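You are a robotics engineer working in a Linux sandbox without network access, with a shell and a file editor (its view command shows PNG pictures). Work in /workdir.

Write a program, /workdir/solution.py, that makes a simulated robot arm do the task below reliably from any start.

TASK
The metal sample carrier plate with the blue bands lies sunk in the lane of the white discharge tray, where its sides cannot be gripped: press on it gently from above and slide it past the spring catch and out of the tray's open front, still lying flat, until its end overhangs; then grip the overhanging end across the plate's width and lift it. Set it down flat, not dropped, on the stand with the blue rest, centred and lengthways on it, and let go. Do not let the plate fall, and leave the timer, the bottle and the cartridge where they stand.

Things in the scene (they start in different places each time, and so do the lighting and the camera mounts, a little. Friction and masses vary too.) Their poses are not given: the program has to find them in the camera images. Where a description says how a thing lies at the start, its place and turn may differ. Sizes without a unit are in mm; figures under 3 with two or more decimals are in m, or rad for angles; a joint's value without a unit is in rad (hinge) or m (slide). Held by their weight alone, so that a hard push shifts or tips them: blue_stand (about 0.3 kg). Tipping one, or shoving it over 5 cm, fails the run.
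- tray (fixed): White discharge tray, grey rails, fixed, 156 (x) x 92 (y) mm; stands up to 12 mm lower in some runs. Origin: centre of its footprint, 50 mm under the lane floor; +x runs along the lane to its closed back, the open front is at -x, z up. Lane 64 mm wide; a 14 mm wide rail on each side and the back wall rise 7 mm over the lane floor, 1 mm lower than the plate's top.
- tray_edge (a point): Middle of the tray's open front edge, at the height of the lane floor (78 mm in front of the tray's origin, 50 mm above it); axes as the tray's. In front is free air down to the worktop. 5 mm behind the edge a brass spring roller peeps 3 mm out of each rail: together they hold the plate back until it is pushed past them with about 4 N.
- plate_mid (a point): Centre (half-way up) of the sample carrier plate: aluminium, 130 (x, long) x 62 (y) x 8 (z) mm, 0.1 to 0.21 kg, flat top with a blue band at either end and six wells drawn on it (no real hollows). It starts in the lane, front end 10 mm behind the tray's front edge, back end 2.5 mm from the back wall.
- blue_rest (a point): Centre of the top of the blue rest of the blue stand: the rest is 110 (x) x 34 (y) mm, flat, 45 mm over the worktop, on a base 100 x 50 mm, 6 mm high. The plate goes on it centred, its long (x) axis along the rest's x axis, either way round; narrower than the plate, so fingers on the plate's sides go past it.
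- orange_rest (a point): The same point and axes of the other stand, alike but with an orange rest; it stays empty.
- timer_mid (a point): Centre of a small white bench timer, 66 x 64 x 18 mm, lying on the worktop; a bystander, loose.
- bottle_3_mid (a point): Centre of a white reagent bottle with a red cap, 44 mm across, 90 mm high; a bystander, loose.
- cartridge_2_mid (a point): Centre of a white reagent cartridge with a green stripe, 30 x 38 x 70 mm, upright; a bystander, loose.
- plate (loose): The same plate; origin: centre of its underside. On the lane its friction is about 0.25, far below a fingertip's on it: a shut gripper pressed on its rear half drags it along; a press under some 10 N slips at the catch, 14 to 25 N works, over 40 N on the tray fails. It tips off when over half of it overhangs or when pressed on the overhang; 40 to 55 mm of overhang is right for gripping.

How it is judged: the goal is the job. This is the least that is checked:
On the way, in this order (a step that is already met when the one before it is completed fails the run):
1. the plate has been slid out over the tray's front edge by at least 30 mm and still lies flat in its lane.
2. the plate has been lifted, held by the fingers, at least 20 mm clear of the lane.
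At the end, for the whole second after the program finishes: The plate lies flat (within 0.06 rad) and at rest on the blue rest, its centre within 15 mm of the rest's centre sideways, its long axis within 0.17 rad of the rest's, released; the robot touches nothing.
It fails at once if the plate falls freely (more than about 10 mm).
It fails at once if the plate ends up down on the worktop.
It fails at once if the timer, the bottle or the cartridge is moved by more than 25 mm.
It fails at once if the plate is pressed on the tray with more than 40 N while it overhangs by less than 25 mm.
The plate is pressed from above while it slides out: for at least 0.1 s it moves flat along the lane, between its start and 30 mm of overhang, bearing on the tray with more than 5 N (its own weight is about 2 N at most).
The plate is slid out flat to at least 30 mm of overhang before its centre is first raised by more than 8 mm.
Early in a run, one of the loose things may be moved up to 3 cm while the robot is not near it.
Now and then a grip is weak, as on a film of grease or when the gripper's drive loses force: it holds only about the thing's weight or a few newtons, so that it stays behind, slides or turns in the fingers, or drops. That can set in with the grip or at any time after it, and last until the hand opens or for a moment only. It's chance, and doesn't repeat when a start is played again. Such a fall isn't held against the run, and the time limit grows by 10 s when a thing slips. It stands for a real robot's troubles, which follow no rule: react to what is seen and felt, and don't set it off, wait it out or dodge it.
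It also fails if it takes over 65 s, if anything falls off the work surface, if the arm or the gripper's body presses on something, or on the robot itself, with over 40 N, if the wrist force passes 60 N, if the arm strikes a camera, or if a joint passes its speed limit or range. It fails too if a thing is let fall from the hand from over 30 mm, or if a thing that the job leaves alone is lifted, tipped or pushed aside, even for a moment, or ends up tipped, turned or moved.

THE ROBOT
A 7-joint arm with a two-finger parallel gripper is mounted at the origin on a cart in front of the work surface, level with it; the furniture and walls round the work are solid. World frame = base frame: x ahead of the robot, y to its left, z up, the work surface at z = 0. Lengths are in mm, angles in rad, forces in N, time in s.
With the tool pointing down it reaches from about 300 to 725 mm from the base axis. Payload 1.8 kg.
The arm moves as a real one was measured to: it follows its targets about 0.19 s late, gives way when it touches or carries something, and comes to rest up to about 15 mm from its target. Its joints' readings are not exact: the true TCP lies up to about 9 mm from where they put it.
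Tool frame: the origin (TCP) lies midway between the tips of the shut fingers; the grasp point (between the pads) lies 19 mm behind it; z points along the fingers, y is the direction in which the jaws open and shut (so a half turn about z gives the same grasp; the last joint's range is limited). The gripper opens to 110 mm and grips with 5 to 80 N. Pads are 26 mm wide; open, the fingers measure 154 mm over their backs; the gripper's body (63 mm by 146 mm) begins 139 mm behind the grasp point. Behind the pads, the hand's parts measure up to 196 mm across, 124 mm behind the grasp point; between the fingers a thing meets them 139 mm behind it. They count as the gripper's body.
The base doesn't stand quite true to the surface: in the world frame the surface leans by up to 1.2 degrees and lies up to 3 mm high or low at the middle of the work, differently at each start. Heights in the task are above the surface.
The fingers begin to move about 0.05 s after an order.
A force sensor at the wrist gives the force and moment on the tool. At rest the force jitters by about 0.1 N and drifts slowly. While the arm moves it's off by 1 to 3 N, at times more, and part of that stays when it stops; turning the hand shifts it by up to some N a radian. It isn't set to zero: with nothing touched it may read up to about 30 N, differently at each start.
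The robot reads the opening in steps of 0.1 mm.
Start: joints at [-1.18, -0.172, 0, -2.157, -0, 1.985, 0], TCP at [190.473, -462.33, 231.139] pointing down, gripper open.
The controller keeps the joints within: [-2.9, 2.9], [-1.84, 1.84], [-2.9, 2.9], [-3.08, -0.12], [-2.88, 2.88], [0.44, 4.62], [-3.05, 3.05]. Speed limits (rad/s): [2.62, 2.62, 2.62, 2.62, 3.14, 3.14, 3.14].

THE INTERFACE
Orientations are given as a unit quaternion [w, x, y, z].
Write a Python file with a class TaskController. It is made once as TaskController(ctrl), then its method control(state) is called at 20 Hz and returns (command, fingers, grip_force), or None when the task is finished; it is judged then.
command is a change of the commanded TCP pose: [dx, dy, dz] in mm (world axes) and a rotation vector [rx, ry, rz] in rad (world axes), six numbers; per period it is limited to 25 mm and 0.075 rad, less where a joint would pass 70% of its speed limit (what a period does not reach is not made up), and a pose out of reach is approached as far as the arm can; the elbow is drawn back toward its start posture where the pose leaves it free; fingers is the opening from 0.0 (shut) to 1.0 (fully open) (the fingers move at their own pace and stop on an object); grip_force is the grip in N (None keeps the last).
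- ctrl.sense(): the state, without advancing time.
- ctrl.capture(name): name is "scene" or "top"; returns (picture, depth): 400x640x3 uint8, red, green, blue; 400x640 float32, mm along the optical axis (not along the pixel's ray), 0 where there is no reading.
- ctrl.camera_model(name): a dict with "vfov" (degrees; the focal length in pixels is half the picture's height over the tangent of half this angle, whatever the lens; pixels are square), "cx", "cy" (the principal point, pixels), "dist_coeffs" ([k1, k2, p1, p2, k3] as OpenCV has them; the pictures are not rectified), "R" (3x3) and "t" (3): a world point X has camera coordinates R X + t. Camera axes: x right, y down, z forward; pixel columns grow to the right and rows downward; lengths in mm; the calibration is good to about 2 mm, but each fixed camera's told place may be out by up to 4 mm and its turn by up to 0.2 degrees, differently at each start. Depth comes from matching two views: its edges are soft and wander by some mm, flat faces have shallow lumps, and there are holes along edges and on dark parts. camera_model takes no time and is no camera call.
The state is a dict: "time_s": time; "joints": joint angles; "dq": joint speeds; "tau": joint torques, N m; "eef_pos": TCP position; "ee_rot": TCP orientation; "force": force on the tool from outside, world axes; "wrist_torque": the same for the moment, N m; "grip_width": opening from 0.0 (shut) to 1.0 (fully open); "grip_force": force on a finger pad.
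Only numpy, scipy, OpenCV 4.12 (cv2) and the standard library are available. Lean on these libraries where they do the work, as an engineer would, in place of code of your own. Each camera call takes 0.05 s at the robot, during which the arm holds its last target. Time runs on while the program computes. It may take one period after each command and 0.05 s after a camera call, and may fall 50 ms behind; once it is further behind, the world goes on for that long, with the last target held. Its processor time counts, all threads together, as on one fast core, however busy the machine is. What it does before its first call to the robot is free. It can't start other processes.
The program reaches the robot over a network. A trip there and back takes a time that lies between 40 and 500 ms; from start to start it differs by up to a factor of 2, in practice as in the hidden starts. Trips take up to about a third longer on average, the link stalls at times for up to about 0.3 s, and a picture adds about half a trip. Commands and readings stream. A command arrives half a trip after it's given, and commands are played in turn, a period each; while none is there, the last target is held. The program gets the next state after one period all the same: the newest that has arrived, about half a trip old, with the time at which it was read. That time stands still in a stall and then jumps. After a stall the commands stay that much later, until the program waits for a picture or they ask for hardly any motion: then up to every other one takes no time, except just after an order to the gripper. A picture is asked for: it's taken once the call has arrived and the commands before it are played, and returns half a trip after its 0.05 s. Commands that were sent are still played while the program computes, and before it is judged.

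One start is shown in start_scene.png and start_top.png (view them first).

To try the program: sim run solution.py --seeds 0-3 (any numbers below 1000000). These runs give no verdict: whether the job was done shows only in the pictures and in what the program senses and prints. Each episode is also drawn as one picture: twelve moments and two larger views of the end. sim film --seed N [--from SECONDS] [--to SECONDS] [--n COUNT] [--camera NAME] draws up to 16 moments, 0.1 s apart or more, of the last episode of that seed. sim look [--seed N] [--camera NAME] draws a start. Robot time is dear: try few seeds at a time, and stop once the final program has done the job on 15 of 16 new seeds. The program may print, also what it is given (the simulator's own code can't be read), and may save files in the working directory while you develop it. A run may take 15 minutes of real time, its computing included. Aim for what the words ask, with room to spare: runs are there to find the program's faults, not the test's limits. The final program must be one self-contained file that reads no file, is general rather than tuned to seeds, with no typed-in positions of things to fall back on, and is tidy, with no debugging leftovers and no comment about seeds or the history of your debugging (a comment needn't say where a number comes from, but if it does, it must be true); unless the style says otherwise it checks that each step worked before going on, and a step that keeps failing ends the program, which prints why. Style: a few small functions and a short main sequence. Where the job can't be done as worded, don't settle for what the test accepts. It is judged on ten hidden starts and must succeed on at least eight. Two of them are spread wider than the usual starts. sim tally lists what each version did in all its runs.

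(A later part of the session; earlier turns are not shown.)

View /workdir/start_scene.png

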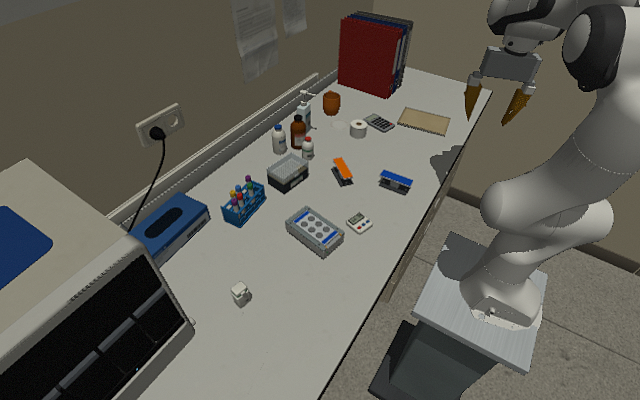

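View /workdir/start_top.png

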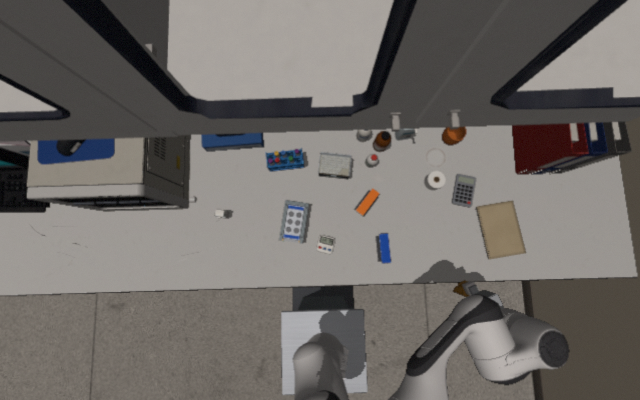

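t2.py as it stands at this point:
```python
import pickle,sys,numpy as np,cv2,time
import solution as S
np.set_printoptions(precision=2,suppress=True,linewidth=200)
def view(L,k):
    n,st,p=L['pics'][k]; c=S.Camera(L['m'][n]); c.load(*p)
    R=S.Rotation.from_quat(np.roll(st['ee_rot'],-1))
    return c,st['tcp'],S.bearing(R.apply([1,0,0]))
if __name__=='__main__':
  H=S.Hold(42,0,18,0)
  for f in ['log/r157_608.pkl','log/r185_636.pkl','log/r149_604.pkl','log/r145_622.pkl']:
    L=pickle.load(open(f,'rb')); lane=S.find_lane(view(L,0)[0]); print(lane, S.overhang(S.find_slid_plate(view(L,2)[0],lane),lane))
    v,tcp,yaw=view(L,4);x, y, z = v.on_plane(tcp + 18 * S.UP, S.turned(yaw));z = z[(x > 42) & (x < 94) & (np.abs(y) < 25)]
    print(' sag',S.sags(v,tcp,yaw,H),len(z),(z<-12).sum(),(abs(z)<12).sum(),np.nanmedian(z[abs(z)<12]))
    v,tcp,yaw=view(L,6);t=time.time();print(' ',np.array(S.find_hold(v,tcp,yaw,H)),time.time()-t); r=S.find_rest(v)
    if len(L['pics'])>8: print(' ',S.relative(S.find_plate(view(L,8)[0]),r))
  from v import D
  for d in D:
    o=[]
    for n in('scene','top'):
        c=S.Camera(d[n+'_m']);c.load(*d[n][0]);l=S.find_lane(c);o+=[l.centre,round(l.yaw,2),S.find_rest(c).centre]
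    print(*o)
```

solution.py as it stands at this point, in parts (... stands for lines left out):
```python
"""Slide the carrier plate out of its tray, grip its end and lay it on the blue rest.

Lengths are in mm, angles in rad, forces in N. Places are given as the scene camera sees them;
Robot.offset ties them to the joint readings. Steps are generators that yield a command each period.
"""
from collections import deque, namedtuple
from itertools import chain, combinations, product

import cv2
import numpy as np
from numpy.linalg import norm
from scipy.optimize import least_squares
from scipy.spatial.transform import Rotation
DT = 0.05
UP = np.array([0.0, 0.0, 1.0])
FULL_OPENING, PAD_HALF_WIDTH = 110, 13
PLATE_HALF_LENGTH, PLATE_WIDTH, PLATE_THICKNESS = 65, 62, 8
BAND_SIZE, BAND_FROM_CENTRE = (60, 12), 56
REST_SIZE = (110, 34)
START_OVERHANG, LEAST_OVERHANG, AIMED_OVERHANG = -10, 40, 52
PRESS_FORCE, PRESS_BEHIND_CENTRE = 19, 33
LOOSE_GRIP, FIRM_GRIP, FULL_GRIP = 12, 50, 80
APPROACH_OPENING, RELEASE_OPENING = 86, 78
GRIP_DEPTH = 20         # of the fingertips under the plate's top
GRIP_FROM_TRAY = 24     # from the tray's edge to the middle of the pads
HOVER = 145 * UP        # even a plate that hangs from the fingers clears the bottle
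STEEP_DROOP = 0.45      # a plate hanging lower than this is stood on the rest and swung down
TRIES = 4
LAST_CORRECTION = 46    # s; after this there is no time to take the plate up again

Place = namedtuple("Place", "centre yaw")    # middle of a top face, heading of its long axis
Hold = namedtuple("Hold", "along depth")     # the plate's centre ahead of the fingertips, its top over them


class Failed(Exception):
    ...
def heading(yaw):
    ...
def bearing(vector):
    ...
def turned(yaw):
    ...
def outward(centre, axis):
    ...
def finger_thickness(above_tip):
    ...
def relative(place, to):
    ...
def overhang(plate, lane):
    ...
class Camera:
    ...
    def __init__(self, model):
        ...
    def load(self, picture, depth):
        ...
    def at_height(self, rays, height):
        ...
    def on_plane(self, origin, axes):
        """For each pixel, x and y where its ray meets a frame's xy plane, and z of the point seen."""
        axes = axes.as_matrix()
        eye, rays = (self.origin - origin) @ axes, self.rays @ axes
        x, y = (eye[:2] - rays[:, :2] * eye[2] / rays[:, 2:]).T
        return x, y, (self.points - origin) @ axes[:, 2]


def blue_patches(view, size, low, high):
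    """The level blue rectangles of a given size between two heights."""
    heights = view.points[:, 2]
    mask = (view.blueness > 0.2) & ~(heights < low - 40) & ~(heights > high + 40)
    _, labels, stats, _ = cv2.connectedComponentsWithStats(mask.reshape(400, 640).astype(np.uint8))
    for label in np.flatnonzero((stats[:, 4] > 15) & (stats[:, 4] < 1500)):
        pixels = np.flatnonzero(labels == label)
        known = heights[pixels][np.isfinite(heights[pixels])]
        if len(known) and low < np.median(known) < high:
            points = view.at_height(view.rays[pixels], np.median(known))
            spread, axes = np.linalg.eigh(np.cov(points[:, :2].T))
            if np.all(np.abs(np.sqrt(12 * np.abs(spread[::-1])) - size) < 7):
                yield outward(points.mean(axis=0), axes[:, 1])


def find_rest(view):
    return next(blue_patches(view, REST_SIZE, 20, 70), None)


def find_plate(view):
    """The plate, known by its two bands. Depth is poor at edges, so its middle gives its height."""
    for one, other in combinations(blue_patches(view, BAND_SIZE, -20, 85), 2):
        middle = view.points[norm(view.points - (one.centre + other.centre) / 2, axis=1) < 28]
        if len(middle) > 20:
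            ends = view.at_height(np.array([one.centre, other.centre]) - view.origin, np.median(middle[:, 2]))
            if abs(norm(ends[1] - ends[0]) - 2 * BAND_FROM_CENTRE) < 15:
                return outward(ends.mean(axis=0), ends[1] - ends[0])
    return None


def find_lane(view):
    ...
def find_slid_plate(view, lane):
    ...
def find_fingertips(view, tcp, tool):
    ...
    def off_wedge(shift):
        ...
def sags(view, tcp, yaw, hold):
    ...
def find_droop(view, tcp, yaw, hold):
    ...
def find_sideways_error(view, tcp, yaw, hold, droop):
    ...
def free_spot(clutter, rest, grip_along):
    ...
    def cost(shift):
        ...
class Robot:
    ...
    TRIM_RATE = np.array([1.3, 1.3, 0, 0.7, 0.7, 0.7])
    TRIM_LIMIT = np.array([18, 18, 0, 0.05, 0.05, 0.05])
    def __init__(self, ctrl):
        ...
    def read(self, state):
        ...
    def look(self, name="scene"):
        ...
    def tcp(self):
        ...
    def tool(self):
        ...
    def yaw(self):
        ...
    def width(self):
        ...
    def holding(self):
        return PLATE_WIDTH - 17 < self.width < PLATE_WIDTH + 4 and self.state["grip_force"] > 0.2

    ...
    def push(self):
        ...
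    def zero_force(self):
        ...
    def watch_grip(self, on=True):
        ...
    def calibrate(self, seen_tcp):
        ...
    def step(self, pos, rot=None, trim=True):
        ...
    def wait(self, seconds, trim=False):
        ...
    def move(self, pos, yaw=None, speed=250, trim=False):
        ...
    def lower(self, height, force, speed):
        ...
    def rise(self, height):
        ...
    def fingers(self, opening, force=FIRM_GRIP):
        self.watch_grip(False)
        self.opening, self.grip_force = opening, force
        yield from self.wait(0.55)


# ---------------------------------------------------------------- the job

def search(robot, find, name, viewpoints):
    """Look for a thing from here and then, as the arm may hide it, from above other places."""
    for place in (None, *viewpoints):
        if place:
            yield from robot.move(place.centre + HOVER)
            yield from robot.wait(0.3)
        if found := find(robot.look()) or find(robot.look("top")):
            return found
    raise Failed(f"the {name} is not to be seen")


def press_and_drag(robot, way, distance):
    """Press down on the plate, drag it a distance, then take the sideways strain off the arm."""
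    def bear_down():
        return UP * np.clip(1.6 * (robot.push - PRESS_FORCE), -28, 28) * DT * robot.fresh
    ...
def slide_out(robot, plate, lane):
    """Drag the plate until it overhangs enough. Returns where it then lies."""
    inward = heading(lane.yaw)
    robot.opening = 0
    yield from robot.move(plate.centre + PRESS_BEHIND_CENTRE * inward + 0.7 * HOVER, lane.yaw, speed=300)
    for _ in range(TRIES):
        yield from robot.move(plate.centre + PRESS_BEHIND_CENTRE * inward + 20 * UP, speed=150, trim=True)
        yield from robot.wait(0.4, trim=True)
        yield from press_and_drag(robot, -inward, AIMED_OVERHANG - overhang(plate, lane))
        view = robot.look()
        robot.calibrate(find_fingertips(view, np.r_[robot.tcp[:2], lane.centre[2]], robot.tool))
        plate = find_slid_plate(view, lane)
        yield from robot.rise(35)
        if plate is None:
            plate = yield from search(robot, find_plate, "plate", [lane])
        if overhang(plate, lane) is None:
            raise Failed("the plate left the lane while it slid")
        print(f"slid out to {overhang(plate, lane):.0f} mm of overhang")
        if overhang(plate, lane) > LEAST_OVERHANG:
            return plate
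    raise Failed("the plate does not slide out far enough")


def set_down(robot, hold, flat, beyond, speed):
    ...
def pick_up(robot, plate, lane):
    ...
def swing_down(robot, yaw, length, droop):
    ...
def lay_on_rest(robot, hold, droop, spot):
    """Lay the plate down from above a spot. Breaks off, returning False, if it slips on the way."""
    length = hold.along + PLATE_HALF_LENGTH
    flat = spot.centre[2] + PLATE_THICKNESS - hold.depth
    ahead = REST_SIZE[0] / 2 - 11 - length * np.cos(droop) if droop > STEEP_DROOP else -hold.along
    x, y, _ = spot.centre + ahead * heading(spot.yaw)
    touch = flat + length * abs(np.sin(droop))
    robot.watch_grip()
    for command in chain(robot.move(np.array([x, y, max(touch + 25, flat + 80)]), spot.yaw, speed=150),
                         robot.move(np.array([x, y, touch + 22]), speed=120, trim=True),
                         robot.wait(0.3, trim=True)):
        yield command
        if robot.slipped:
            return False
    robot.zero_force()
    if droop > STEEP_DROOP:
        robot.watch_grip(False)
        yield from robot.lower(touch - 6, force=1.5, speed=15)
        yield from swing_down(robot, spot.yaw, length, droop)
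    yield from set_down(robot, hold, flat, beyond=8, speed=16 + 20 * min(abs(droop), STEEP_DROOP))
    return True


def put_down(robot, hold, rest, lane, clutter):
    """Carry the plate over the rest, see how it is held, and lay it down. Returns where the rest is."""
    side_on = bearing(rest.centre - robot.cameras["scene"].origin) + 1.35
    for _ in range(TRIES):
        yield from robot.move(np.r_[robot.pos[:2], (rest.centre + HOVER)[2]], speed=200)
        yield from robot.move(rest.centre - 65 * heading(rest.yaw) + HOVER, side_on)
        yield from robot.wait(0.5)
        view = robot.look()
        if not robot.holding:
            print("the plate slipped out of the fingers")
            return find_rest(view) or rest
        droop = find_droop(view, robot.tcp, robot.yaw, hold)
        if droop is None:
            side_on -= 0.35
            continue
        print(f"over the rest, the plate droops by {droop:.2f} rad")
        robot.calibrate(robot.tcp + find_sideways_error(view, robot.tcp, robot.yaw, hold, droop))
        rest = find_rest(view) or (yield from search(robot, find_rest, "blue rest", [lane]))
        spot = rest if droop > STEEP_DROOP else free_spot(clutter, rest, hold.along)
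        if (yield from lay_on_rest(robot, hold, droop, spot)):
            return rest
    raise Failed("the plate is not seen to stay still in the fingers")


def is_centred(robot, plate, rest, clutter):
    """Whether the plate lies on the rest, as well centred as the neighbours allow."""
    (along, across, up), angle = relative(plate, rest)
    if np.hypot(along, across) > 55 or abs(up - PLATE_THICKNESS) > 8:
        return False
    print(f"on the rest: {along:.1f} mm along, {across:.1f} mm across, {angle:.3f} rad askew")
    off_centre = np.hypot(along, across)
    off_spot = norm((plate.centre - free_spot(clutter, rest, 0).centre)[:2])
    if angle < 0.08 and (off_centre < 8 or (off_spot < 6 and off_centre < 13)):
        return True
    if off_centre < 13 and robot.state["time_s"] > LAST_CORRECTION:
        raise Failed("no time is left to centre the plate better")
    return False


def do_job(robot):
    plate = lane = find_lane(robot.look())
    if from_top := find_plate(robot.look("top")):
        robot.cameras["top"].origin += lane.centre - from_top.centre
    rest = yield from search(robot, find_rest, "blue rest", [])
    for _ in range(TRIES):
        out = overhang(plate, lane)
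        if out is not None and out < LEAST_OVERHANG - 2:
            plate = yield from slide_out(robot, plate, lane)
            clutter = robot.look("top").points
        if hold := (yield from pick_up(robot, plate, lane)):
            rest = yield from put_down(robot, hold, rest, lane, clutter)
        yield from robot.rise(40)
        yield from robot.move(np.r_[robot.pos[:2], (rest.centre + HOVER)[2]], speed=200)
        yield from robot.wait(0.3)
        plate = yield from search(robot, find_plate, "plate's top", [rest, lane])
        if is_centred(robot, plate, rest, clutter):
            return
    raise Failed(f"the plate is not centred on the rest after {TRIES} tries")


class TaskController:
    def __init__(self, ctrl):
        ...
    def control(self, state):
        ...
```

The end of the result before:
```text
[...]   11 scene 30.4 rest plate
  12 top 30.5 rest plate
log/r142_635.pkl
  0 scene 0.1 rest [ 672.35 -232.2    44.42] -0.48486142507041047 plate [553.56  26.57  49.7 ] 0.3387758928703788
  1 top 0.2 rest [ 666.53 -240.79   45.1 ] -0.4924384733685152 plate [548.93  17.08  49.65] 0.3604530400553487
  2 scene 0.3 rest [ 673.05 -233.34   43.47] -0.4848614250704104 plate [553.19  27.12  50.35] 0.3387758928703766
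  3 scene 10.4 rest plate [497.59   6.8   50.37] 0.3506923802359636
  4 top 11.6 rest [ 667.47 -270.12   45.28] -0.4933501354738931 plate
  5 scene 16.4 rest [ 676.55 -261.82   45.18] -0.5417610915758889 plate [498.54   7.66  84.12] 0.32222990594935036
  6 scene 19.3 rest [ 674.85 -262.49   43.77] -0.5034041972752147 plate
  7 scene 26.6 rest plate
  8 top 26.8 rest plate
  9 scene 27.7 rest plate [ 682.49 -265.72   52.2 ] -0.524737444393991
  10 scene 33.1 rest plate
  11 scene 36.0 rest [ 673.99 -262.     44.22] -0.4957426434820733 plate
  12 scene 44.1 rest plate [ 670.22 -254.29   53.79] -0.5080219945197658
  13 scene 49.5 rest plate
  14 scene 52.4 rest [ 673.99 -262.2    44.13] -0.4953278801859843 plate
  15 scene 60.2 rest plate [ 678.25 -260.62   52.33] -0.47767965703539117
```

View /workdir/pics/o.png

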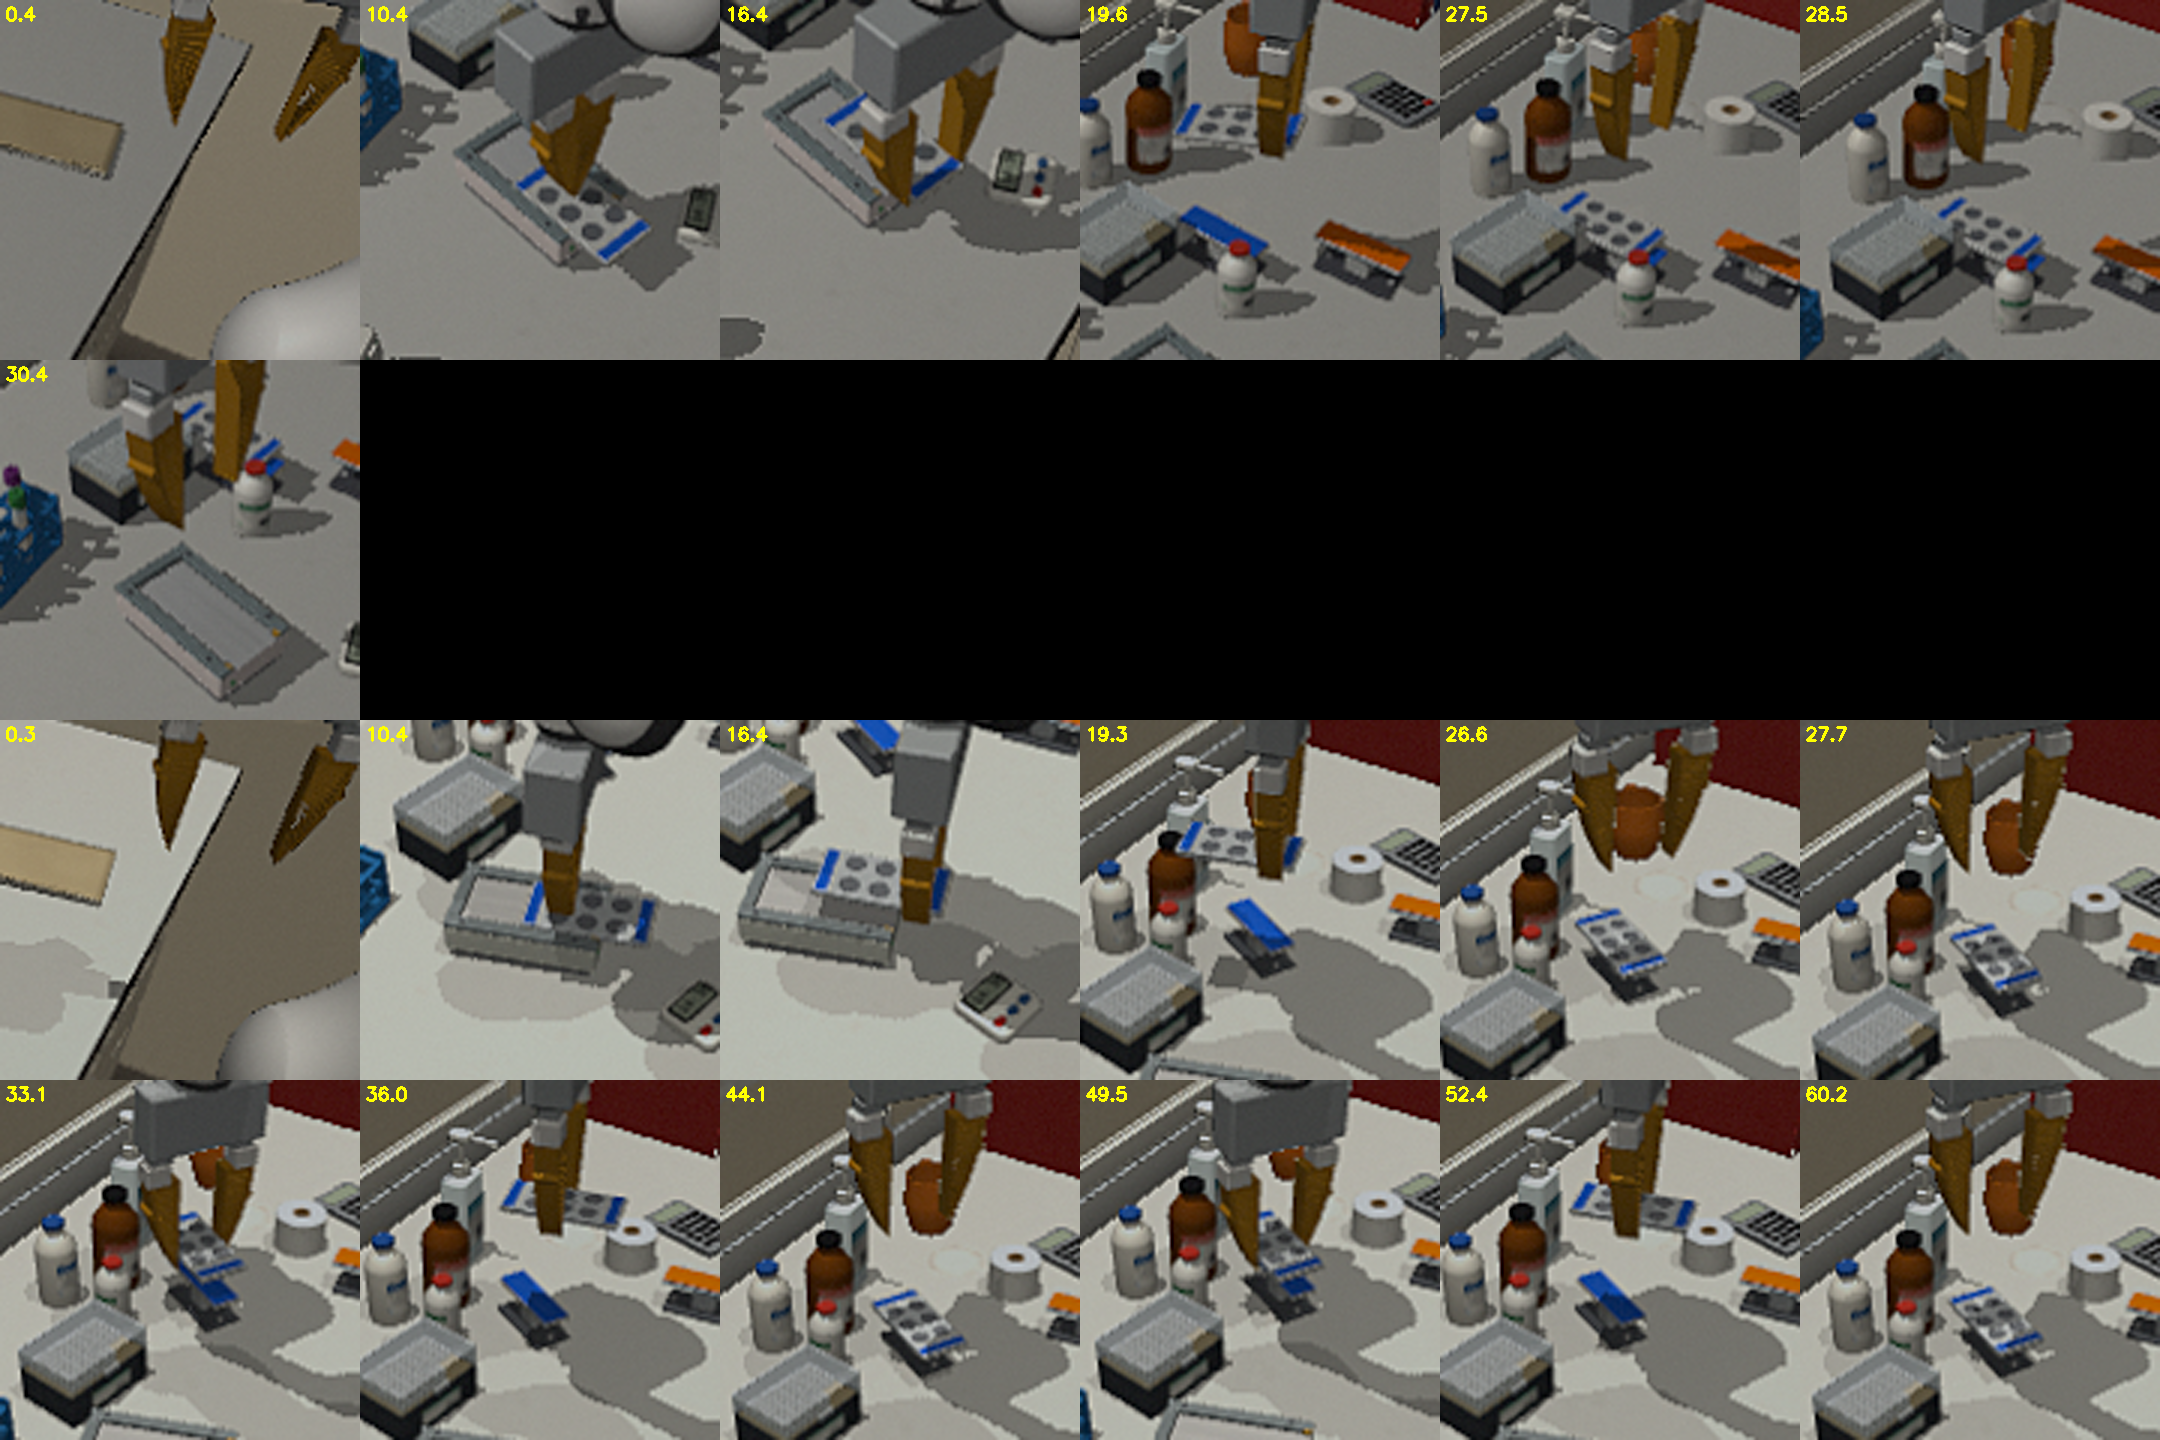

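```bash
cd /workdir; python3 - <<'E'
s=open('solution.py').read()
def R(a,b):
    global s
    assert s.count(a)==1,(s.count(a),a)
    s=s.replace(a,b)
R("LAST_CORRECTION = 46 ","LAST_CORRECTION = 42 ")
R("PLATE_WIDTH - 17 < self.width","PLATE_WIDTH / 2 < self.width")
R('''def find_plate(view):
    """The plate, known by its two bands. Depth is poor at edges, so its middle gives its height."""
    for one, other in combinations(blue_patches(view, BAND_SIZE, -20, 85), 2):
        middle = view.points[norm(view.points - (one.centre + other.centre) / 2, axis=1) < 28]
        if len(middle) > 20:
            ends = view.at_height(np.array([one.centre, other.centre]) - view.origin, np.median(middle[:, 2]))
''','''def find_plate(view, rest=None):
    """The plate, known by its two bands. Its height is that of its middle, or is set by the rest under it."""
    for one, other in combinations(blue_patches(view, BAND_SIZE, -20, 85, slack=12), 2):
        middle = view.points[norm(view.points - (one.centre + other.centre) / 2, axis=1) < 28]
        if len(middle) > 20:
            centre = np.median(middle, axis=0)
            on_rest = rest and np.all(np.abs(centre - rest.centre - PLATE_THICKNESS * UP) < [55, 55, 7])
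            height = rest.centre[2] + PLATE_THICKNESS if on_rest else centre[2]
            ends = view.at_height(np.array([one.centre, other.centre]) - view.origin, height)
''')
R("def blue_patches(view, size, low, high):","def blue_patches(view, size, low, high, slack=7):")
R("- size) < 7)","- size) < slack)")
R("(stats[:, 4] > 15)","(stats[:, 4] > 10)")
R('''def search(robot, find, name, viewpoints):
    """Look for a thing from here and then, as the arm may hide it, from above other places."""
    for place in (None, *viewpoints):
        if place:
            yield from robot.move(place.centre + HOVER)
            yield from robot.wait(0.3)
        if found := find(robot.look()) or find(robot.look("top")):
            return found
    raise Failed(f"the {name} is not to be seen")
''','''def search(robot, find, name, near):
    """Look for a thing with both cameras; as the arm may hide it, swing away from a place and look again."""
    for swing in (0, 0.75, -0.35):
        if swing:
            yield from robot.move(np.r_[robot.pos[:2], (near.centre + HOVER)[2]])
            yield from robot.move(450 * heading(np.clip(bearing(near.centre) + swing, -0.75, 0.75)) + robot.pos * UP)
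            yield from robot.wait(0.3)
        if found := find(robot.look()) or find(robot.look("top")):
            return found
    raise Failed(f"the {name} is not to be seen")
''')
R('search(robot, find_plate, "plate", [lane])','search(robot, find_plate, "plate", lane)')
R('search(robot, find_rest, "blue rest", [lane])','search(robot, find_rest, "blue rest", rest)')
R('search(robot, find_rest, "blue rest", [])','search(robot, find_rest, "blue rest", lane)')
R('''search(robot, find_plate, "plate's top", [rest, lane])''','''search(robot, partial(find_plate, rest=rest), "plate's top", rest)''')
R("def put_down(robot, hold, rest, lane, clutter)","def put_down(robot, hold, rest, clutter)")
R("put_down(robot, hold, rest, lane, clutter)","put_down(robot, hold, rest, clutter)")
R("from itertools","from functools import partial\nfrom itertools")
R("off_centre < 8 or","off_centre < 9 or")
R("x, y, _ = spot.centre + ahead * heading(spot.yaw)","x, y, _ = spot.centre + (ahead - 2) * heading(spot.yaw)    # the hand gives outward as it touches")
R("REST_SIZE[0] / 2 - 11 -","REST_SIZE[0] / 2 - 9 -")
open('solution.py','w').write(s)
E
cat > t8.py <<'E'
from t2 import *
import glob
for f in sorted(glob.glob('log/r*.pkl')):
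  L=pickle.load(open(f,'rb')); r=None;o=[]
  for k,p in enumerate(L['pics']):
    if p[0]!='scene': continue
    v,tcp,yaw=view(L,k); r=S.find_rest(v) or r
    if p[1]['time_s']>24 and p[1]['grip_width']>.68:
        a=S.find_plate(v,r); o.append(np.r_[S.relative(a,r)[0][:2],S.relative(a,r)[1]] if a else None)
  print(f,*o)
E
python3 t8.py; cat solution.py
```

```text
log/r136_609.pkl [ 0.89 -4.23  0.  ]
log/r138_646.pkl None None None
log/r142_635.pkl [8.9  0.94 0.03] [8.79 0.54 0.02] [-5.04  3.83  0.01] [3.25 3.26 0.02]
log/r145_622.pkl [-2.65  0.81  0.03]
log/r146_637.pkl [1.9  5.77 0.01]
log/r146_648.pkl [ 2.78 -3.42  0.01]
log/r148_631.pkl [ 2.61 -2.63  0.02]
log/r149_604.pkl [-2.7  -0.16  0.01]
log/r154_619.pkl [ 5.77 -0.06  0.03]
log/r154_630.pkl [ 3.49 -7.27  0.04]
log/r155_637.pkl
log/r157_608.pkl [-9.91  1.    0.02]
log/r162_630.pkl [6.82 2.65 0.01]
log/r162_634.pkl [ 6.26 -1.7   0.05]
log/r162_638.pkl [-18.97   5.23   0.03] [ 2.59 -1.24  0.02]
log/r165_654.pkl [ 2.51 -0.04  0.  ]
log/r171_629.pkl [-14.89   5.48   0.02] [-0.02 -2.72  0.04]
log/r177_641.pkl [3.08 0.34 0.01]
log/r185_636.pkl
log/r185_640.pkl [ 4.01 -6.6   0.01]
"""Slide the carrier plate out of its tray, grip its end and lay it on the blue rest.

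Lengths are in mm, angles in rad, forces in N. Places are given as the scene camera sees them;
Robot.offset ties them to the joint readings. Steps are generators that yield a command each period.
"""
from collections import deque, namedtuple
from functools import partial
from itertools import chain, combinations, product

import cv2
import numpy as np
from numpy.linalg import norm
from scipy.optimize import least_squares
from scipy.spatial.transform import Rotation

DT = 0.05
UP = np.array([0.0, 0.0, 1.0])
FULL_OPENING, PAD_HALF_WIDTH = 110, 13

PLATE_HALF_LENGTH, PLATE_WIDTH, PLATE_THICKNESS = 65, 62, 8
BAND_SIZE, BAND_FROM_CENTRE = (60, 12), 56
REST_SIZE = (110, 34)
START_OVERHANG, LEAST_OVERHANG, AIMED_OVERHANG = -10, 40, 52

PRESS_FORCE, PRESS_BEHIND_CENTRE = 19, 33
LOOSE_GRIP, FIRM_GRIP, FULL_GRIP = 12, 50, 80
APPROACH_OPENING, RELEASE_OPENING = 86, 78
GRIP_DEPTH = 20         # of the fingertips under the plate's top
GRIP_FROM_TRAY = 24     # from the tray's edge to the middle of the pads
HOVER = 145 * UP        # even a plate that hangs from the fingers clears the bottle
STEEP_DROOP = 0.45      # a plate hanging lower than this is stood on the rest and swung down
TRIES = 4
LAST_CORRECTION = 42    # s; after this there is no time to take the plate up again

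Place = namedtuple("Place", "centre yaw")    # middle of a top face, heading of its long axis
Hold = namedtuple("Hold", "along depth")     # the plate's centre ahead of the fingertips, its top over them


class Failed(Exception):
    """A step could not be done; the text says why."""


def heading(yaw):
    return np.array([np.cos(yaw), np.sin(yaw), 0.0])


def bearing(vector):
    return np.arctan2(vector[1], vector[0])


def turned(yaw):
    return Rotation.from_euler("z", yaw)


def outward(centre, axis):
    """A place whose long axis points away from the robot."""
    return Place(centre, bearing(axis * np.sign(axis[:2] @ centre[:2])))


def finger_thickness(above_tip):
    return 4 + 0.39 * above_tip


def relative(place, to):
    """The offset of one place in the axes of another, and the angle between their long axes."""
    return turned(-to.yaw).apply(place.centre - to.centre), abs(np.arcsin(np.sin(place.yaw - to.yaw)))


def overhang(plate, lane):
    """How far the plate sticks out of the tray, or None if it is not in the lane."""
    (along, across, up), angle = relative(plate, lane)
    in_lane = -80 < along < 10 and abs(across) < 10 and abs(up) < 12 and angle < 0.15
    return START_OVERHANG - along if in_lane else None


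# ---------------------------------------------------------------- seeing

class Camera:
    """A fixed camera; for each pixel of its latest picture, a world point and how blue it is."""

    def __init__(self, model):
        focal = 200 / np.tan(np.radians(model["vfov"]) / 2)
        matrix = np.array([[focal, 0, model["cx"]], [0, focal, model["cy"]], [0, 0, 1]])
        pixels = np.dstack(np.meshgrid(np.arange(640.0), np.arange(400.0))).reshape(-1, 1, 2)
        rays = cv2.undistortPoints(pixels, matrix, np.asarray(model["dist_coeffs"]))
        self.rays = cv2.convertPointsToHomogeneous(rays)[:, 0] @ model["R"]
        self.origin = -np.asarray(model["t"]) @ model["R"]
        self.points = self.blueness = None

    def load(self, picture, depth):
        self.points = self.origin + self.rays * np.where(depth > 0, depth, np.nan).reshape(-1, 1)
        red, _, blue = picture.reshape(-1, 3).T.astype(np.float32)
        blueness = (blue - red) / (blue + red + 10)
        self.blueness = blueness - np.median(blueness[np.abs(self.points[:, 2]) < 15])

    def at_height(self, rays, height):
        return self.origin + rays * (height - self.origin[2]) / rays[:, 2:]

    def on_plane(self, origin, axes):
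        """For each pixel, x and y where its ray meets a frame's xy plane, and z of the point seen."""
        axes = axes.as_matrix()
        eye, rays = (self.origin - origin) @ axes, self.rays @ axes
        x, y = (eye[:2] - rays[:, :2] * eye[2] / rays[:, 2:]).T
        return x, y, (self.points - origin) @ axes[:, 2]


def blue_patches(view, size, low, high, slack=7):
    """The level blue rectangles of a given size between two heights."""
    heights = view.points[:, 2]
    mask = (view.blueness > 0.2) & ~(heights < low - 40) & ~(heights > high + 40)
    _, labels, stats, _ = cv2.connectedComponentsWithStats(mask.reshape(400, 640).astype(np.uint8))
    for label in np.flatnonzero((stats[:, 4] > 10) & (stats[:, 4] < 1500)):
        pixels = np.flatnonzero(labels == label)
        known = heights[pixels][np.isfinite(heights[pixels])]
        if len(known) and low < np.median(known) < high:
            points = view.at_height(view.rays[pixels], np.median(known))
            spread, axes = np.linalg.eigh(np.cov(points[:, :2].T))
            if np.all(np.abs(np.sqrt(12 * np.abs(spread[::-1])) - size) < slack):
                yield outward(points.mean(axis=0), axes[:, 1])


def find_rest(view):
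    return next(blue_patches(view, REST_SIZE, 20, 70), None)


def find_plate(view, rest=None):
    """The plate, known by its two bands. Its height is that of its middle, or is set by the rest under it."""
    for one, other in combinations(blue_patches(view, BAND_SIZE, -20, 85, slack=12), 2):
        middle = view.points[norm(view.points - (one.centre + other.centre) / 2, axis=1) < 28]
        if len(middle) > 20:
            centre = np.median(middle, axis=0)
            on_rest = rest and np.all(np.abs(centre - rest.centre - PLATE_THICKNESS * UP) < [55, 55, 7])
            height = rest.centre[2] + PLATE_THICKNESS if on_rest else centre[2]
            ends = view.at_height(np.array([one.centre, other.centre]) - view.origin, height)
            if abs(norm(ends[1] - ends[0]) - 2 * BAND_FROM_CENTRE) < 15:
                return outward(ends.mean(axis=0), ends[1] - ends[0])
    return None


def find_lane(view):
    """The plate at its start, heading from the open front (which has the brass rollers) to the back."""
    plate = find_plate(view)
    if plate is None:
        raise Failed("the plate is not to be seen in the tray")
    x, y, _ = view.on_plane(plate.centre, turned(plate.yaw))
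    front, back = (np.sort(-view.blueness[np.hypot(x - end, np.abs(y) - 32) < 11])[-6:].sum() for end in (-70, 70))
    return plate if front > back else Place(plate.centre, plate.yaw + np.pi)


def find_slid_plate(view, lane):
    """The plate in its lane from the front band alone, as the hand hides the rest of it."""
    inward = heading(lane.yaw)
    for band in blue_patches(view, BAND_SIZE, lane.centre[2] - 15, lane.centre[2] + 15):
        centre = view.at_height(np.array([band.centre - view.origin]), lane.centre[2])[0]
        (along, across, _), _ = relative(Place(centre, band.yaw), lane)
        if -140 < along < -45 and abs(across) < 10:
            return Place(lane.centre + (along + BAND_FROM_CENTRE) * inward, lane.yaw)
    return None


def find_fingertips(view, tcp, tool):
    """The TCP, corrected sideways by fitting a wedge to the amber points of the shut fingers."""
    local = tool.inv().apply(view.points[view.blueness < -0.2] - tcp)
    x, y, z = local[np.all(np.abs(local - [0, 0, -50]) < [35, 55, 30], axis=1)].T
    if len(x) < 40:
        raise Failed("the fingers are not to be seen")

    def off_wedge(shift):
        return np.maximum(np.abs(x - shift[0]) - PAD_HALF_WIDTH, np.abs(y - shift[1]) - finger_thickness(-z))

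    fits = [least_squares(off_wedge, [guess, 0], loss="cauchy", f_scale=2) for guess in (-8, 0, 8)]
    return tcp + tool.apply([*min(fits, key=lambda fit: fit.cost).x, 0])


def sags(view, tcp, yaw, hold):
    """Whether the camera sees through the place where the far half of a level plate would be."""
    x, y, z = view.on_plane(tcp + hold.depth * UP, turned(yaw))
    z = z[(x > max(hold.along, 20)) & (x < hold.along + 55) & (np.abs(y) < 28)]
    return np.sum(z < -10) > max(np.sum(np.abs(z) < 10), 10)


def find_droop(view, tcp, yaw, hold):
    """The angle by which the plate hangs from the fingers, seen side-on in free air; None if unseen."""
    length = hold.along + PLATE_HALF_LENGTH
    x, y, z = turned(-yaw).apply(view.points - tcp - hold.depth * UP).T
    angle, radius = np.arctan2(-z, x), np.hypot(z, x)
    angle = angle[(np.abs(y) < 36) & (radius > 0.5 * length) & (radius < length) & (angle > -0.4) & (angle < 2.6)]
    if len(angle) < 15:
        return None
    return np.median(angle) if abs(np.median(angle)) * length > 6 else 0.0


def find_sideways_error(view, tcp, yaw, hold, droop):
    """How far to the side of the hand's supposed place the held plate's far band is seen."""
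    x, y, z = view.on_plane(tcp + hold.depth * UP, Rotation.from_euler("yz", [droop, yaw]))
    band = (view.blueness > 0.2) & (np.abs(x - hold.along - BAND_FROM_CENTRE) < 20) & (np.abs(y) < 45) & ~(z < -60)
    error = np.clip(y[band].mean(), -6, 6) if droop < STEEP_DROOP and band.sum() > 15 else 0
    return error * heading(yaw + np.pi / 2)


def free_spot(clutter, rest, grip_along):
    """The place nearest the rest's centre where neither plate nor fingers meet a neighbour.

    A plate held by its end may go far along the rest, to be centred with a second grip on its middle.
    """
    local = turned(-rest.yaw).apply(clutter - rest.centre)
    x, y, z = local[np.all(np.abs(local) < [120, 100, 70], axis=1)].T
    above_tip = z - PLATE_THICKNESS + GRIP_DEPTH

    def cost(shift):
        ahead, aside = x - shift[0], np.abs(y - shift[1])
        hit = (np.abs(ahead) < PLATE_HALF_LENGTH + 4) & (aside < PLATE_WIDTH / 2 + 5) & (z > 12)
        beside = (np.abs(y) > 27) & (above_tip > 0) & (aside < RELEASE_OPENING / 2 + 4 + finger_thickness(above_tip))
        for along in (grip_along, 0) if shift[0] > 10 else (grip_along,):
            hit |= beside & (np.abs(ahead + along) < PAD_HALF_WIDTH + 4)
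        return max(hit.sum(), 2) + np.hypot(*shift) / 10

    lengthways = (0, -7, 7, 20, 30) if grip_along > 20 else (0, -7, 7)
    shifts = [s for s in product(lengthways, (0, -4, 4, -8, 8)) if s[0] > 10 or np.hypot(*s) < 9]
    return Place(rest.centre + turned(rest.yaw).apply([*min(shifts, key=cost), 0]), rest.yaw)


# ---------------------------------------------------------------- moving

class Robot:
    """The cameras and the soft, sticky arm. A slow integrator trims its sideways and angular error."""

    TRIM_RATE = np.array([1.3, 1.3, 0, 0.7, 0.7, 0.7])
    TRIM_LIMIT = np.array([18, 18, 0, 0.05, 0.05, 0.05])

    def __init__(self, ctrl):
        self.ctrl = ctrl
        self.cameras = {name: Camera(ctrl.camera_model(name)) for name in ("scene", "top")}
        self.state, self.fresh = ctrl.sense(), True
        self.offset, self.trim = np.zeros(3), np.zeros(6)
        self.sent = self.pos, self.rot = self.tcp, self.tool
        self.trail = deque(maxlen=7)    # targets that the lagging arm has yet to answer
        self.forces, self.tare = deque(maxlen=5), 0.0
        self.opening, self.grip_force = FULL_OPENING, FIRM_GRIP
        self.watched_width, self.slipped = None, False

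    def read(self, state):
        self.fresh = state["time_s"] > self.state["time_s"]    # false while the link stalls
        self.state = state
        self.forces.append(state["force"][2])
        if self.watched_width and abs(self.width - self.watched_width) > 1:
            self.watched_width, self.slipped, self.grip_force = None, True, FULL_GRIP

    def look(self, name="scene"):
        picture, depth = self.ctrl.capture(name)
        self.read(self.ctrl.sense())
        self.cameras[name].load(picture, depth)
        return self.cameras[name]

    @property
    def tcp(self):
        return self.state["eef_pos"] + self.offset

    @property
    def tool(self):
        return Rotation.from_quat(np.roll(self.state["ee_rot"], -1))

    @property
    def yaw(self):
        return bearing(self.tool.apply([1, 0, 0]))

    @property
    def width(self):
        return self.state["grip_width"] * FULL_OPENING

    @property
    def holding(self):
        return PLATE_WIDTH / 2 < self.width < PLATE_WIDTH + 4 and self.state["grip_force"] > 0.2

    @property
    def push(self):
        """The force with which the hand bears down."""
        return self.state["force"][2] - self.tare

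    def zero_force(self):
        self.tare = np.mean(self.forces)

    def watch_grip(self, on=True):
        """While on, a change of the opening counts as a slip and makes the fingers squeeze harder."""
        self.watched_width, self.slipped = self.width if on else None, False

    def calibrate(self, seen_tcp):
        shift = seen_tcp - self.tcp
        self.offset, self.pos = self.offset + shift, self.pos + shift
        self.trail.clear()

    def step(self, pos, rot=None, trim=True):
        """Set the target for one period. Trimming is to be left off in contact."""
        self.pos, self.rot = pos, self.rot if rot is None else rot
        self.trail.append((self.pos, self.rot))
        due_pos, due_rot = self.trail[0]
        slow = norm((pos - due_pos)[:2]) < 12 and (self.rot * due_rot.inv()).magnitude() < 0.03
        if trim and slow and self.fresh:
            miss = np.r_[due_pos - self.tcp, (due_rot * self.tool.inv()).as_rotvec()]
            self.trim = np.clip(self.trim + self.TRIM_RATE * DT * miss, -self.TRIM_LIMIT, self.TRIM_LIMIT)
        goal = pos - self.offset + self.trim[:3], Rotation.from_rotvec(self.trim[3:]) * self.rot
        change = np.r_[goal[0] - self.sent[0], (goal[1] * self.sent[1].inv()).as_rotvec()]
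        self.sent = goal
        yield change, self.opening / FULL_OPENING, self.grip_force

    def wait(self, seconds, trim=False):
        for _ in range(round(seconds / DT)):
            yield from self.step(self.pos, trim=trim)

    def move(self, pos, yaw=None, speed=250, trim=False):
        """A smooth, straight move at a mean speed, with the hand pointing down."""
        start_pos, start_rot = self.pos, self.rot
        end_rot = start_rot if yaw is None else Rotation.from_euler("xz", [np.pi, yaw])
        turn = (end_rot * start_rot.inv()).as_rotvec()
        seconds = 0.35 + max(norm(pos - start_pos) / speed, norm(turn) / 0.8)
        for phase in np.linspace(0, np.pi, round(seconds / DT) + 1)[1:]:
            share = (1 - np.cos(phase)) / 2
            rot = Rotation.from_rotvec(share * turn) * start_rot
            yield from self.step(start_pos + share * (pos - start_pos), rot, trim)

    def lower(self, height, force, speed):
        """Go straight down to a height, or until something pushes back with a force."""
        while self.tcp[2] > height + 1 and self.pos[2] > height - 25 and self.push < force:
            rate = np.clip(2 * (self.tcp[2] - height), 8, speed) * self.fresh
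            yield from self.step(self.pos - rate * DT * UP, trim=self.push < 1.5)

    def rise(self, height):
        """Go straight up; the target leans inward because joint friction makes the hand swing out."""
        inward = -heading(bearing(self.pos))
        yield from self.move(np.r_[self.pos[:2], self.tcp[2] + height] + 7 * inward, speed=80)

    def fingers(self, opening, force=FIRM_GRIP):
        self.watch_grip(False)
        self.opening, self.grip_force = opening, force
        yield from self.wait(0.55)


# ---------------------------------------------------------------- the job

def search(robot, find, name, near):
    """Look for a thing with both cameras; as the arm may hide it, swing away from a place and look again."""
    for swing in (0, 0.75, -0.35):
        if swing:
            yield from robot.move(np.r_[robot.pos[:2], (near.centre + HOVER)[2]])
            yield from robot.move(450 * heading(np.clip(bearing(near.centre) + swing, -0.75, 0.75)) + robot.pos * UP)
            yield from robot.wait(0.3)
        if found := find(robot.look()) or find(robot.look("top")):
            return found
    raise Failed(f"the {name} is not to be seen")


def press_and_drag(robot, way, distance):
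    """Press down on the plate, drag it a distance, then take the sideways strain off the arm."""
    def bear_down():
        return UP * np.clip(1.6 * (robot.push - PRESS_FORCE), -28, 28) * DT * robot.fresh

    robot.zero_force()
    above = robot.pos[2]
    while robot.push < PRESS_FORCE - 4:
        if robot.tcp[2] < above - 42 or robot.pos[2] < above - 90:
            raise Failed("the fingers found no plate to press on")
        yield from robot.step(robot.pos + bear_down(), trim=robot.push < 1.5)
    start = robot.tcp
    while (left := distance - (robot.tcp - start) @ way) > 2 and (robot.pos - robot.tcp) @ way < 90:
        speed = np.clip(1.5 * left, 6, 40) if (robot.pos - robot.tcp) @ way > 22 else 40
        yield from robot.step(robot.pos + bear_down() + way * speed * DT * robot.fresh, trim=False)
    strain = robot.pos - robot.tcp
    yield from robot.move(robot.pos - (strain @ way - 7) * way - 0.6 * strain[2] * UP, speed=120)
    yield from robot.wait(0.3)


def slide_out(robot, plate, lane):
    """Drag the plate until it overhangs enough. Returns where it then lies."""
    inward = heading(lane.yaw)
    robot.opening = 0
    yield from robot.move(plate.centre + PRESS_BEHIND_CENTRE * inward + 0.7 * HOVER, lane.yaw, speed=300)
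    for _ in range(TRIES):
        yield from robot.move(plate.centre + PRESS_BEHIND_CENTRE * inward + 20 * UP, speed=150, trim=True)
        yield from robot.wait(0.4, trim=True)
        yield from press_and_drag(robot, -inward, AIMED_OVERHANG - overhang(plate, lane))
        view = robot.look()
        robot.calibrate(find_fingertips(view, np.r_[robot.tcp[:2], lane.centre[2]], robot.tool))
        plate = find_slid_plate(view, lane)
        yield from robot.rise(35)
        if plate is None:
            plate = yield from search(robot, find_plate, "plate", lane)
        if overhang(plate, lane) is None:
            raise Failed("the plate left the lane while it slid")
        print(f"slid out to {overhang(plate, lane):.0f} mm of overhang")
        if overhang(plate, lane) > LEAST_OVERHANG:
            return plate
    raise Failed("the plate does not slide out far enough")


def set_down(robot, hold, flat, beyond, speed):
    """Lower the plate until it touches, loosen the grip so that it turns flat, and let go.

    `flat` is the height of the fingertips with the plate down; they may go `beyond` it to feel the touch.
    """
    robot.watch_grip(False)
    yield from robot.lower(flat - beyond, force=3, speed=speed)
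    yield from robot.fingers(0, LOOSE_GRIP)
    yield from robot.lower(flat - beyond, force=5.5, speed=speed)
    if robot.tcp[2] > flat + hold.depth + 5:
        yield from robot.fingers(0)
        raise Failed("something is in the way of setting the plate down")
    yield from robot.fingers(RELEASE_OPENING, LOOSE_GRIP)


def pick_up(robot, plate, lane):
    """Grip the plate (by its end if it is in the lane) and test the grip with a short lift.

    Returns the hold, or None after leaving the plate where it was.
    """
    out = overhang(plate, lane)
    along, yaw = (0, plate.yaw) if out is None else (PLATE_HALF_LENGTH - out + GRIP_FROM_TRAY, lane.yaw)
    spot = plate.centre - along * heading(yaw)
    robot.opening, robot.grip_force = APPROACH_OPENING, FIRM_GRIP
    yield from robot.move(np.r_[spot[:2], robot.pos[2]], yaw, speed=200)
    yield from robot.move(spot + 10 * UP, speed=150, trim=True)
    yield from robot.wait(0.4, trim=True)
    robot.zero_force()
    yield from robot.lower(spot[2] - GRIP_DEPTH, force=3, speed=25)
    if spot[2] - robot.tcp[2] < 3:
        print("the fingers are blocked beside the plate")
        return None
    yield from robot.fingers(0)
    grip = robot.tcp
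    hold = Hold((plate.centre - grip) @ heading(yaw), max(spot[2] - grip[2], PLATE_THICKNESS))
    if robot.holding:
        robot.watch_grip()
        yield from robot.rise(40)
        yield from robot.wait(0.2)
        view = robot.look()
        if robot.holding and not sags(view, robot.tcp, robot.yaw, hold):
            return hold
    print("the plate did not come up with the fingers")
    if robot.holding:
        yield from robot.move(np.r_[grip[:2], robot.tcp[2]] + 3 * heading(yaw))
        yield from set_down(robot, hold, grip[2] + 3, beyond=0, speed=25)
    return None


def swing_down(robot, yaw, length, droop):
    """With the low end of a hanging plate standing on the rest, swing the gripped end down about it."""
    origin = robot.pos
    for angle in np.arange(droop, 0.25, -0.02):
        if robot.push > 5:
            robot.grip_force = LOOSE_GRIP
        way = (np.cos(droop) - np.cos(angle)) * heading(yaw) + (np.sin(angle) - np.sin(droop)) * UP
        yield from robot.step(origin + length * way, trim=False)


def lay_on_rest(robot, hold, droop, spot):
    """Lay the plate down from above a spot. Breaks off, returning False, if it slips on the way."""
    length = hold.along + PLATE_HALF_LENGTH
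    flat = spot.centre[2] + PLATE_THICKNESS - hold.depth
    ahead = REST_SIZE[0] / 2 - 9 - length * np.cos(droop) if droop > STEEP_DROOP else -hold.along
    x, y, _ = spot.centre + (ahead - 2) * heading(spot.yaw)    # the hand gives outward as it touches
    touch = flat + length * abs(np.sin(droop))
    robot.watch_grip()
    for command in chain(robot.move(np.array([x, y, max(touch + 25, flat + 80)]), spot.yaw, speed=150),
                         robot.move(np.array([x, y, touch + 22]), speed=120, trim=True),
                         robot.wait(0.3, trim=True)):
        yield command
        if robot.slipped:
            return False
    robot.zero_force()
    if droop > STEEP_DROOP:
        robot.watch_grip(False)
        yield from robot.lower(touch - 6, force=1.5, speed=15)
        yield from swing_down(robot, spot.yaw, length, droop)
    yield from set_down(robot, hold, flat, beyond=8, speed=16 + 20 * min(abs(droop), STEEP_DROOP))
    return True


def put_down(robot, hold, rest, clutter):
    """Carry the plate over the rest, see how it is held, and lay it down. Returns where the rest is."""
    side_on = bearing(rest.centre - robot.cameras["scene"].origin) + 1.35
    for _ in range(TRIES):
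        yield from robot.move(np.r_[robot.pos[:2], (rest.centre + HOVER)[2]], speed=200)
        yield from robot.move(rest.centre - 65 * heading(rest.yaw) + HOVER, side_on)
        yield from robot.wait(0.5)
        view = robot.look()
        if not robot.holding:
            print("the plate slipped out of the fingers")
            return find_rest(view) or rest
        droop = find_droop(view, robot.tcp, robot.yaw, hold)
        if droop is None:
            side_on -= 0.35
            continue
        print(f"over the rest, the plate droops by {droop:.2f} rad")
        robot.calibrate(robot.tcp + find_sideways_error(view, robot.tcp, robot.yaw, hold, droop))
        rest = find_rest(view) or (yield from search(robot, find_rest, "blue rest", rest))
        spot = rest if droop > STEEP_DROOP else free_spot(clutter, rest, hold.along)
        if (yield from lay_on_rest(robot, hold, droop, spot)):
            return rest
    raise Failed("the plate is not seen to stay still in the fingers")


def is_centred(robot, plate, rest, clutter):
    """Whether the plate lies on the rest, as well centred as the neighbours allow."""
    (along, across, up), angle = relative(plate, rest)
    if np.hypot(along, across) > 55 or abs(up - PLATE_THICKNESS) > 8:
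        return False
    print(f"on the rest: {along:.1f} mm along, {across:.1f} mm across, {angle:.3f} rad askew")
    off_centre = np.hypot(along, across)
    off_spot = norm((plate.centre - free_spot(clutter, rest, 0).centre)[:2])
    if angle < 0.08 and (off_centre < 9 or (off_spot < 6 and off_centre < 13)):
        return True
    if off_centre < 13 and robot.state["time_s"] > LAST_CORRECTION:
        raise Failed("no time is left to centre the plate better")
    return False


def do_job(robot):
    plate = lane = find_lane(robot.look())
    if from_top := find_plate(robot.look("top")):
        robot.cameras["top"].origin += lane.centre - from_top.centre
    rest = yield from search(robot, find_rest, "blue rest", lane)
    for _ in range(TRIES):
        out = overhang(plate, lane)
        if out is not None and out < LEAST_OVERHANG - 2:
            plate = yield from slide_out(robot, plate, lane)
            clutter = robot.look("top").points
        if hold := (yield from pick_up(robot, plate, lane)):
            rest = yield from put_down(robot, hold, rest, clutter)
        yield from robot.rise(40)
        yield from robot.move(np.r_[robot.pos[:2], (rest.centre + HOVER)[2]], speed=200)
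        yield from robot.wait(0.3)
        plate = yield from search(robot, partial(find_plate, rest=rest), "plate's top", rest)
        if is_centred(robot, plate, rest, clutter):
            return
    raise Failed(f"the plate is not centred on the rest after {TRIES} tries")


class TaskController:
    def __init__(self, ctrl):
        self.robot = Robot(ctrl)
        self.job = do_job(self.robot)

    def control(self, state):
        self.robot.read(state)
        try:
            return next(self.job, None)
        except Failed as reason:
            print(f"stopped: {reason}")
            return None
```

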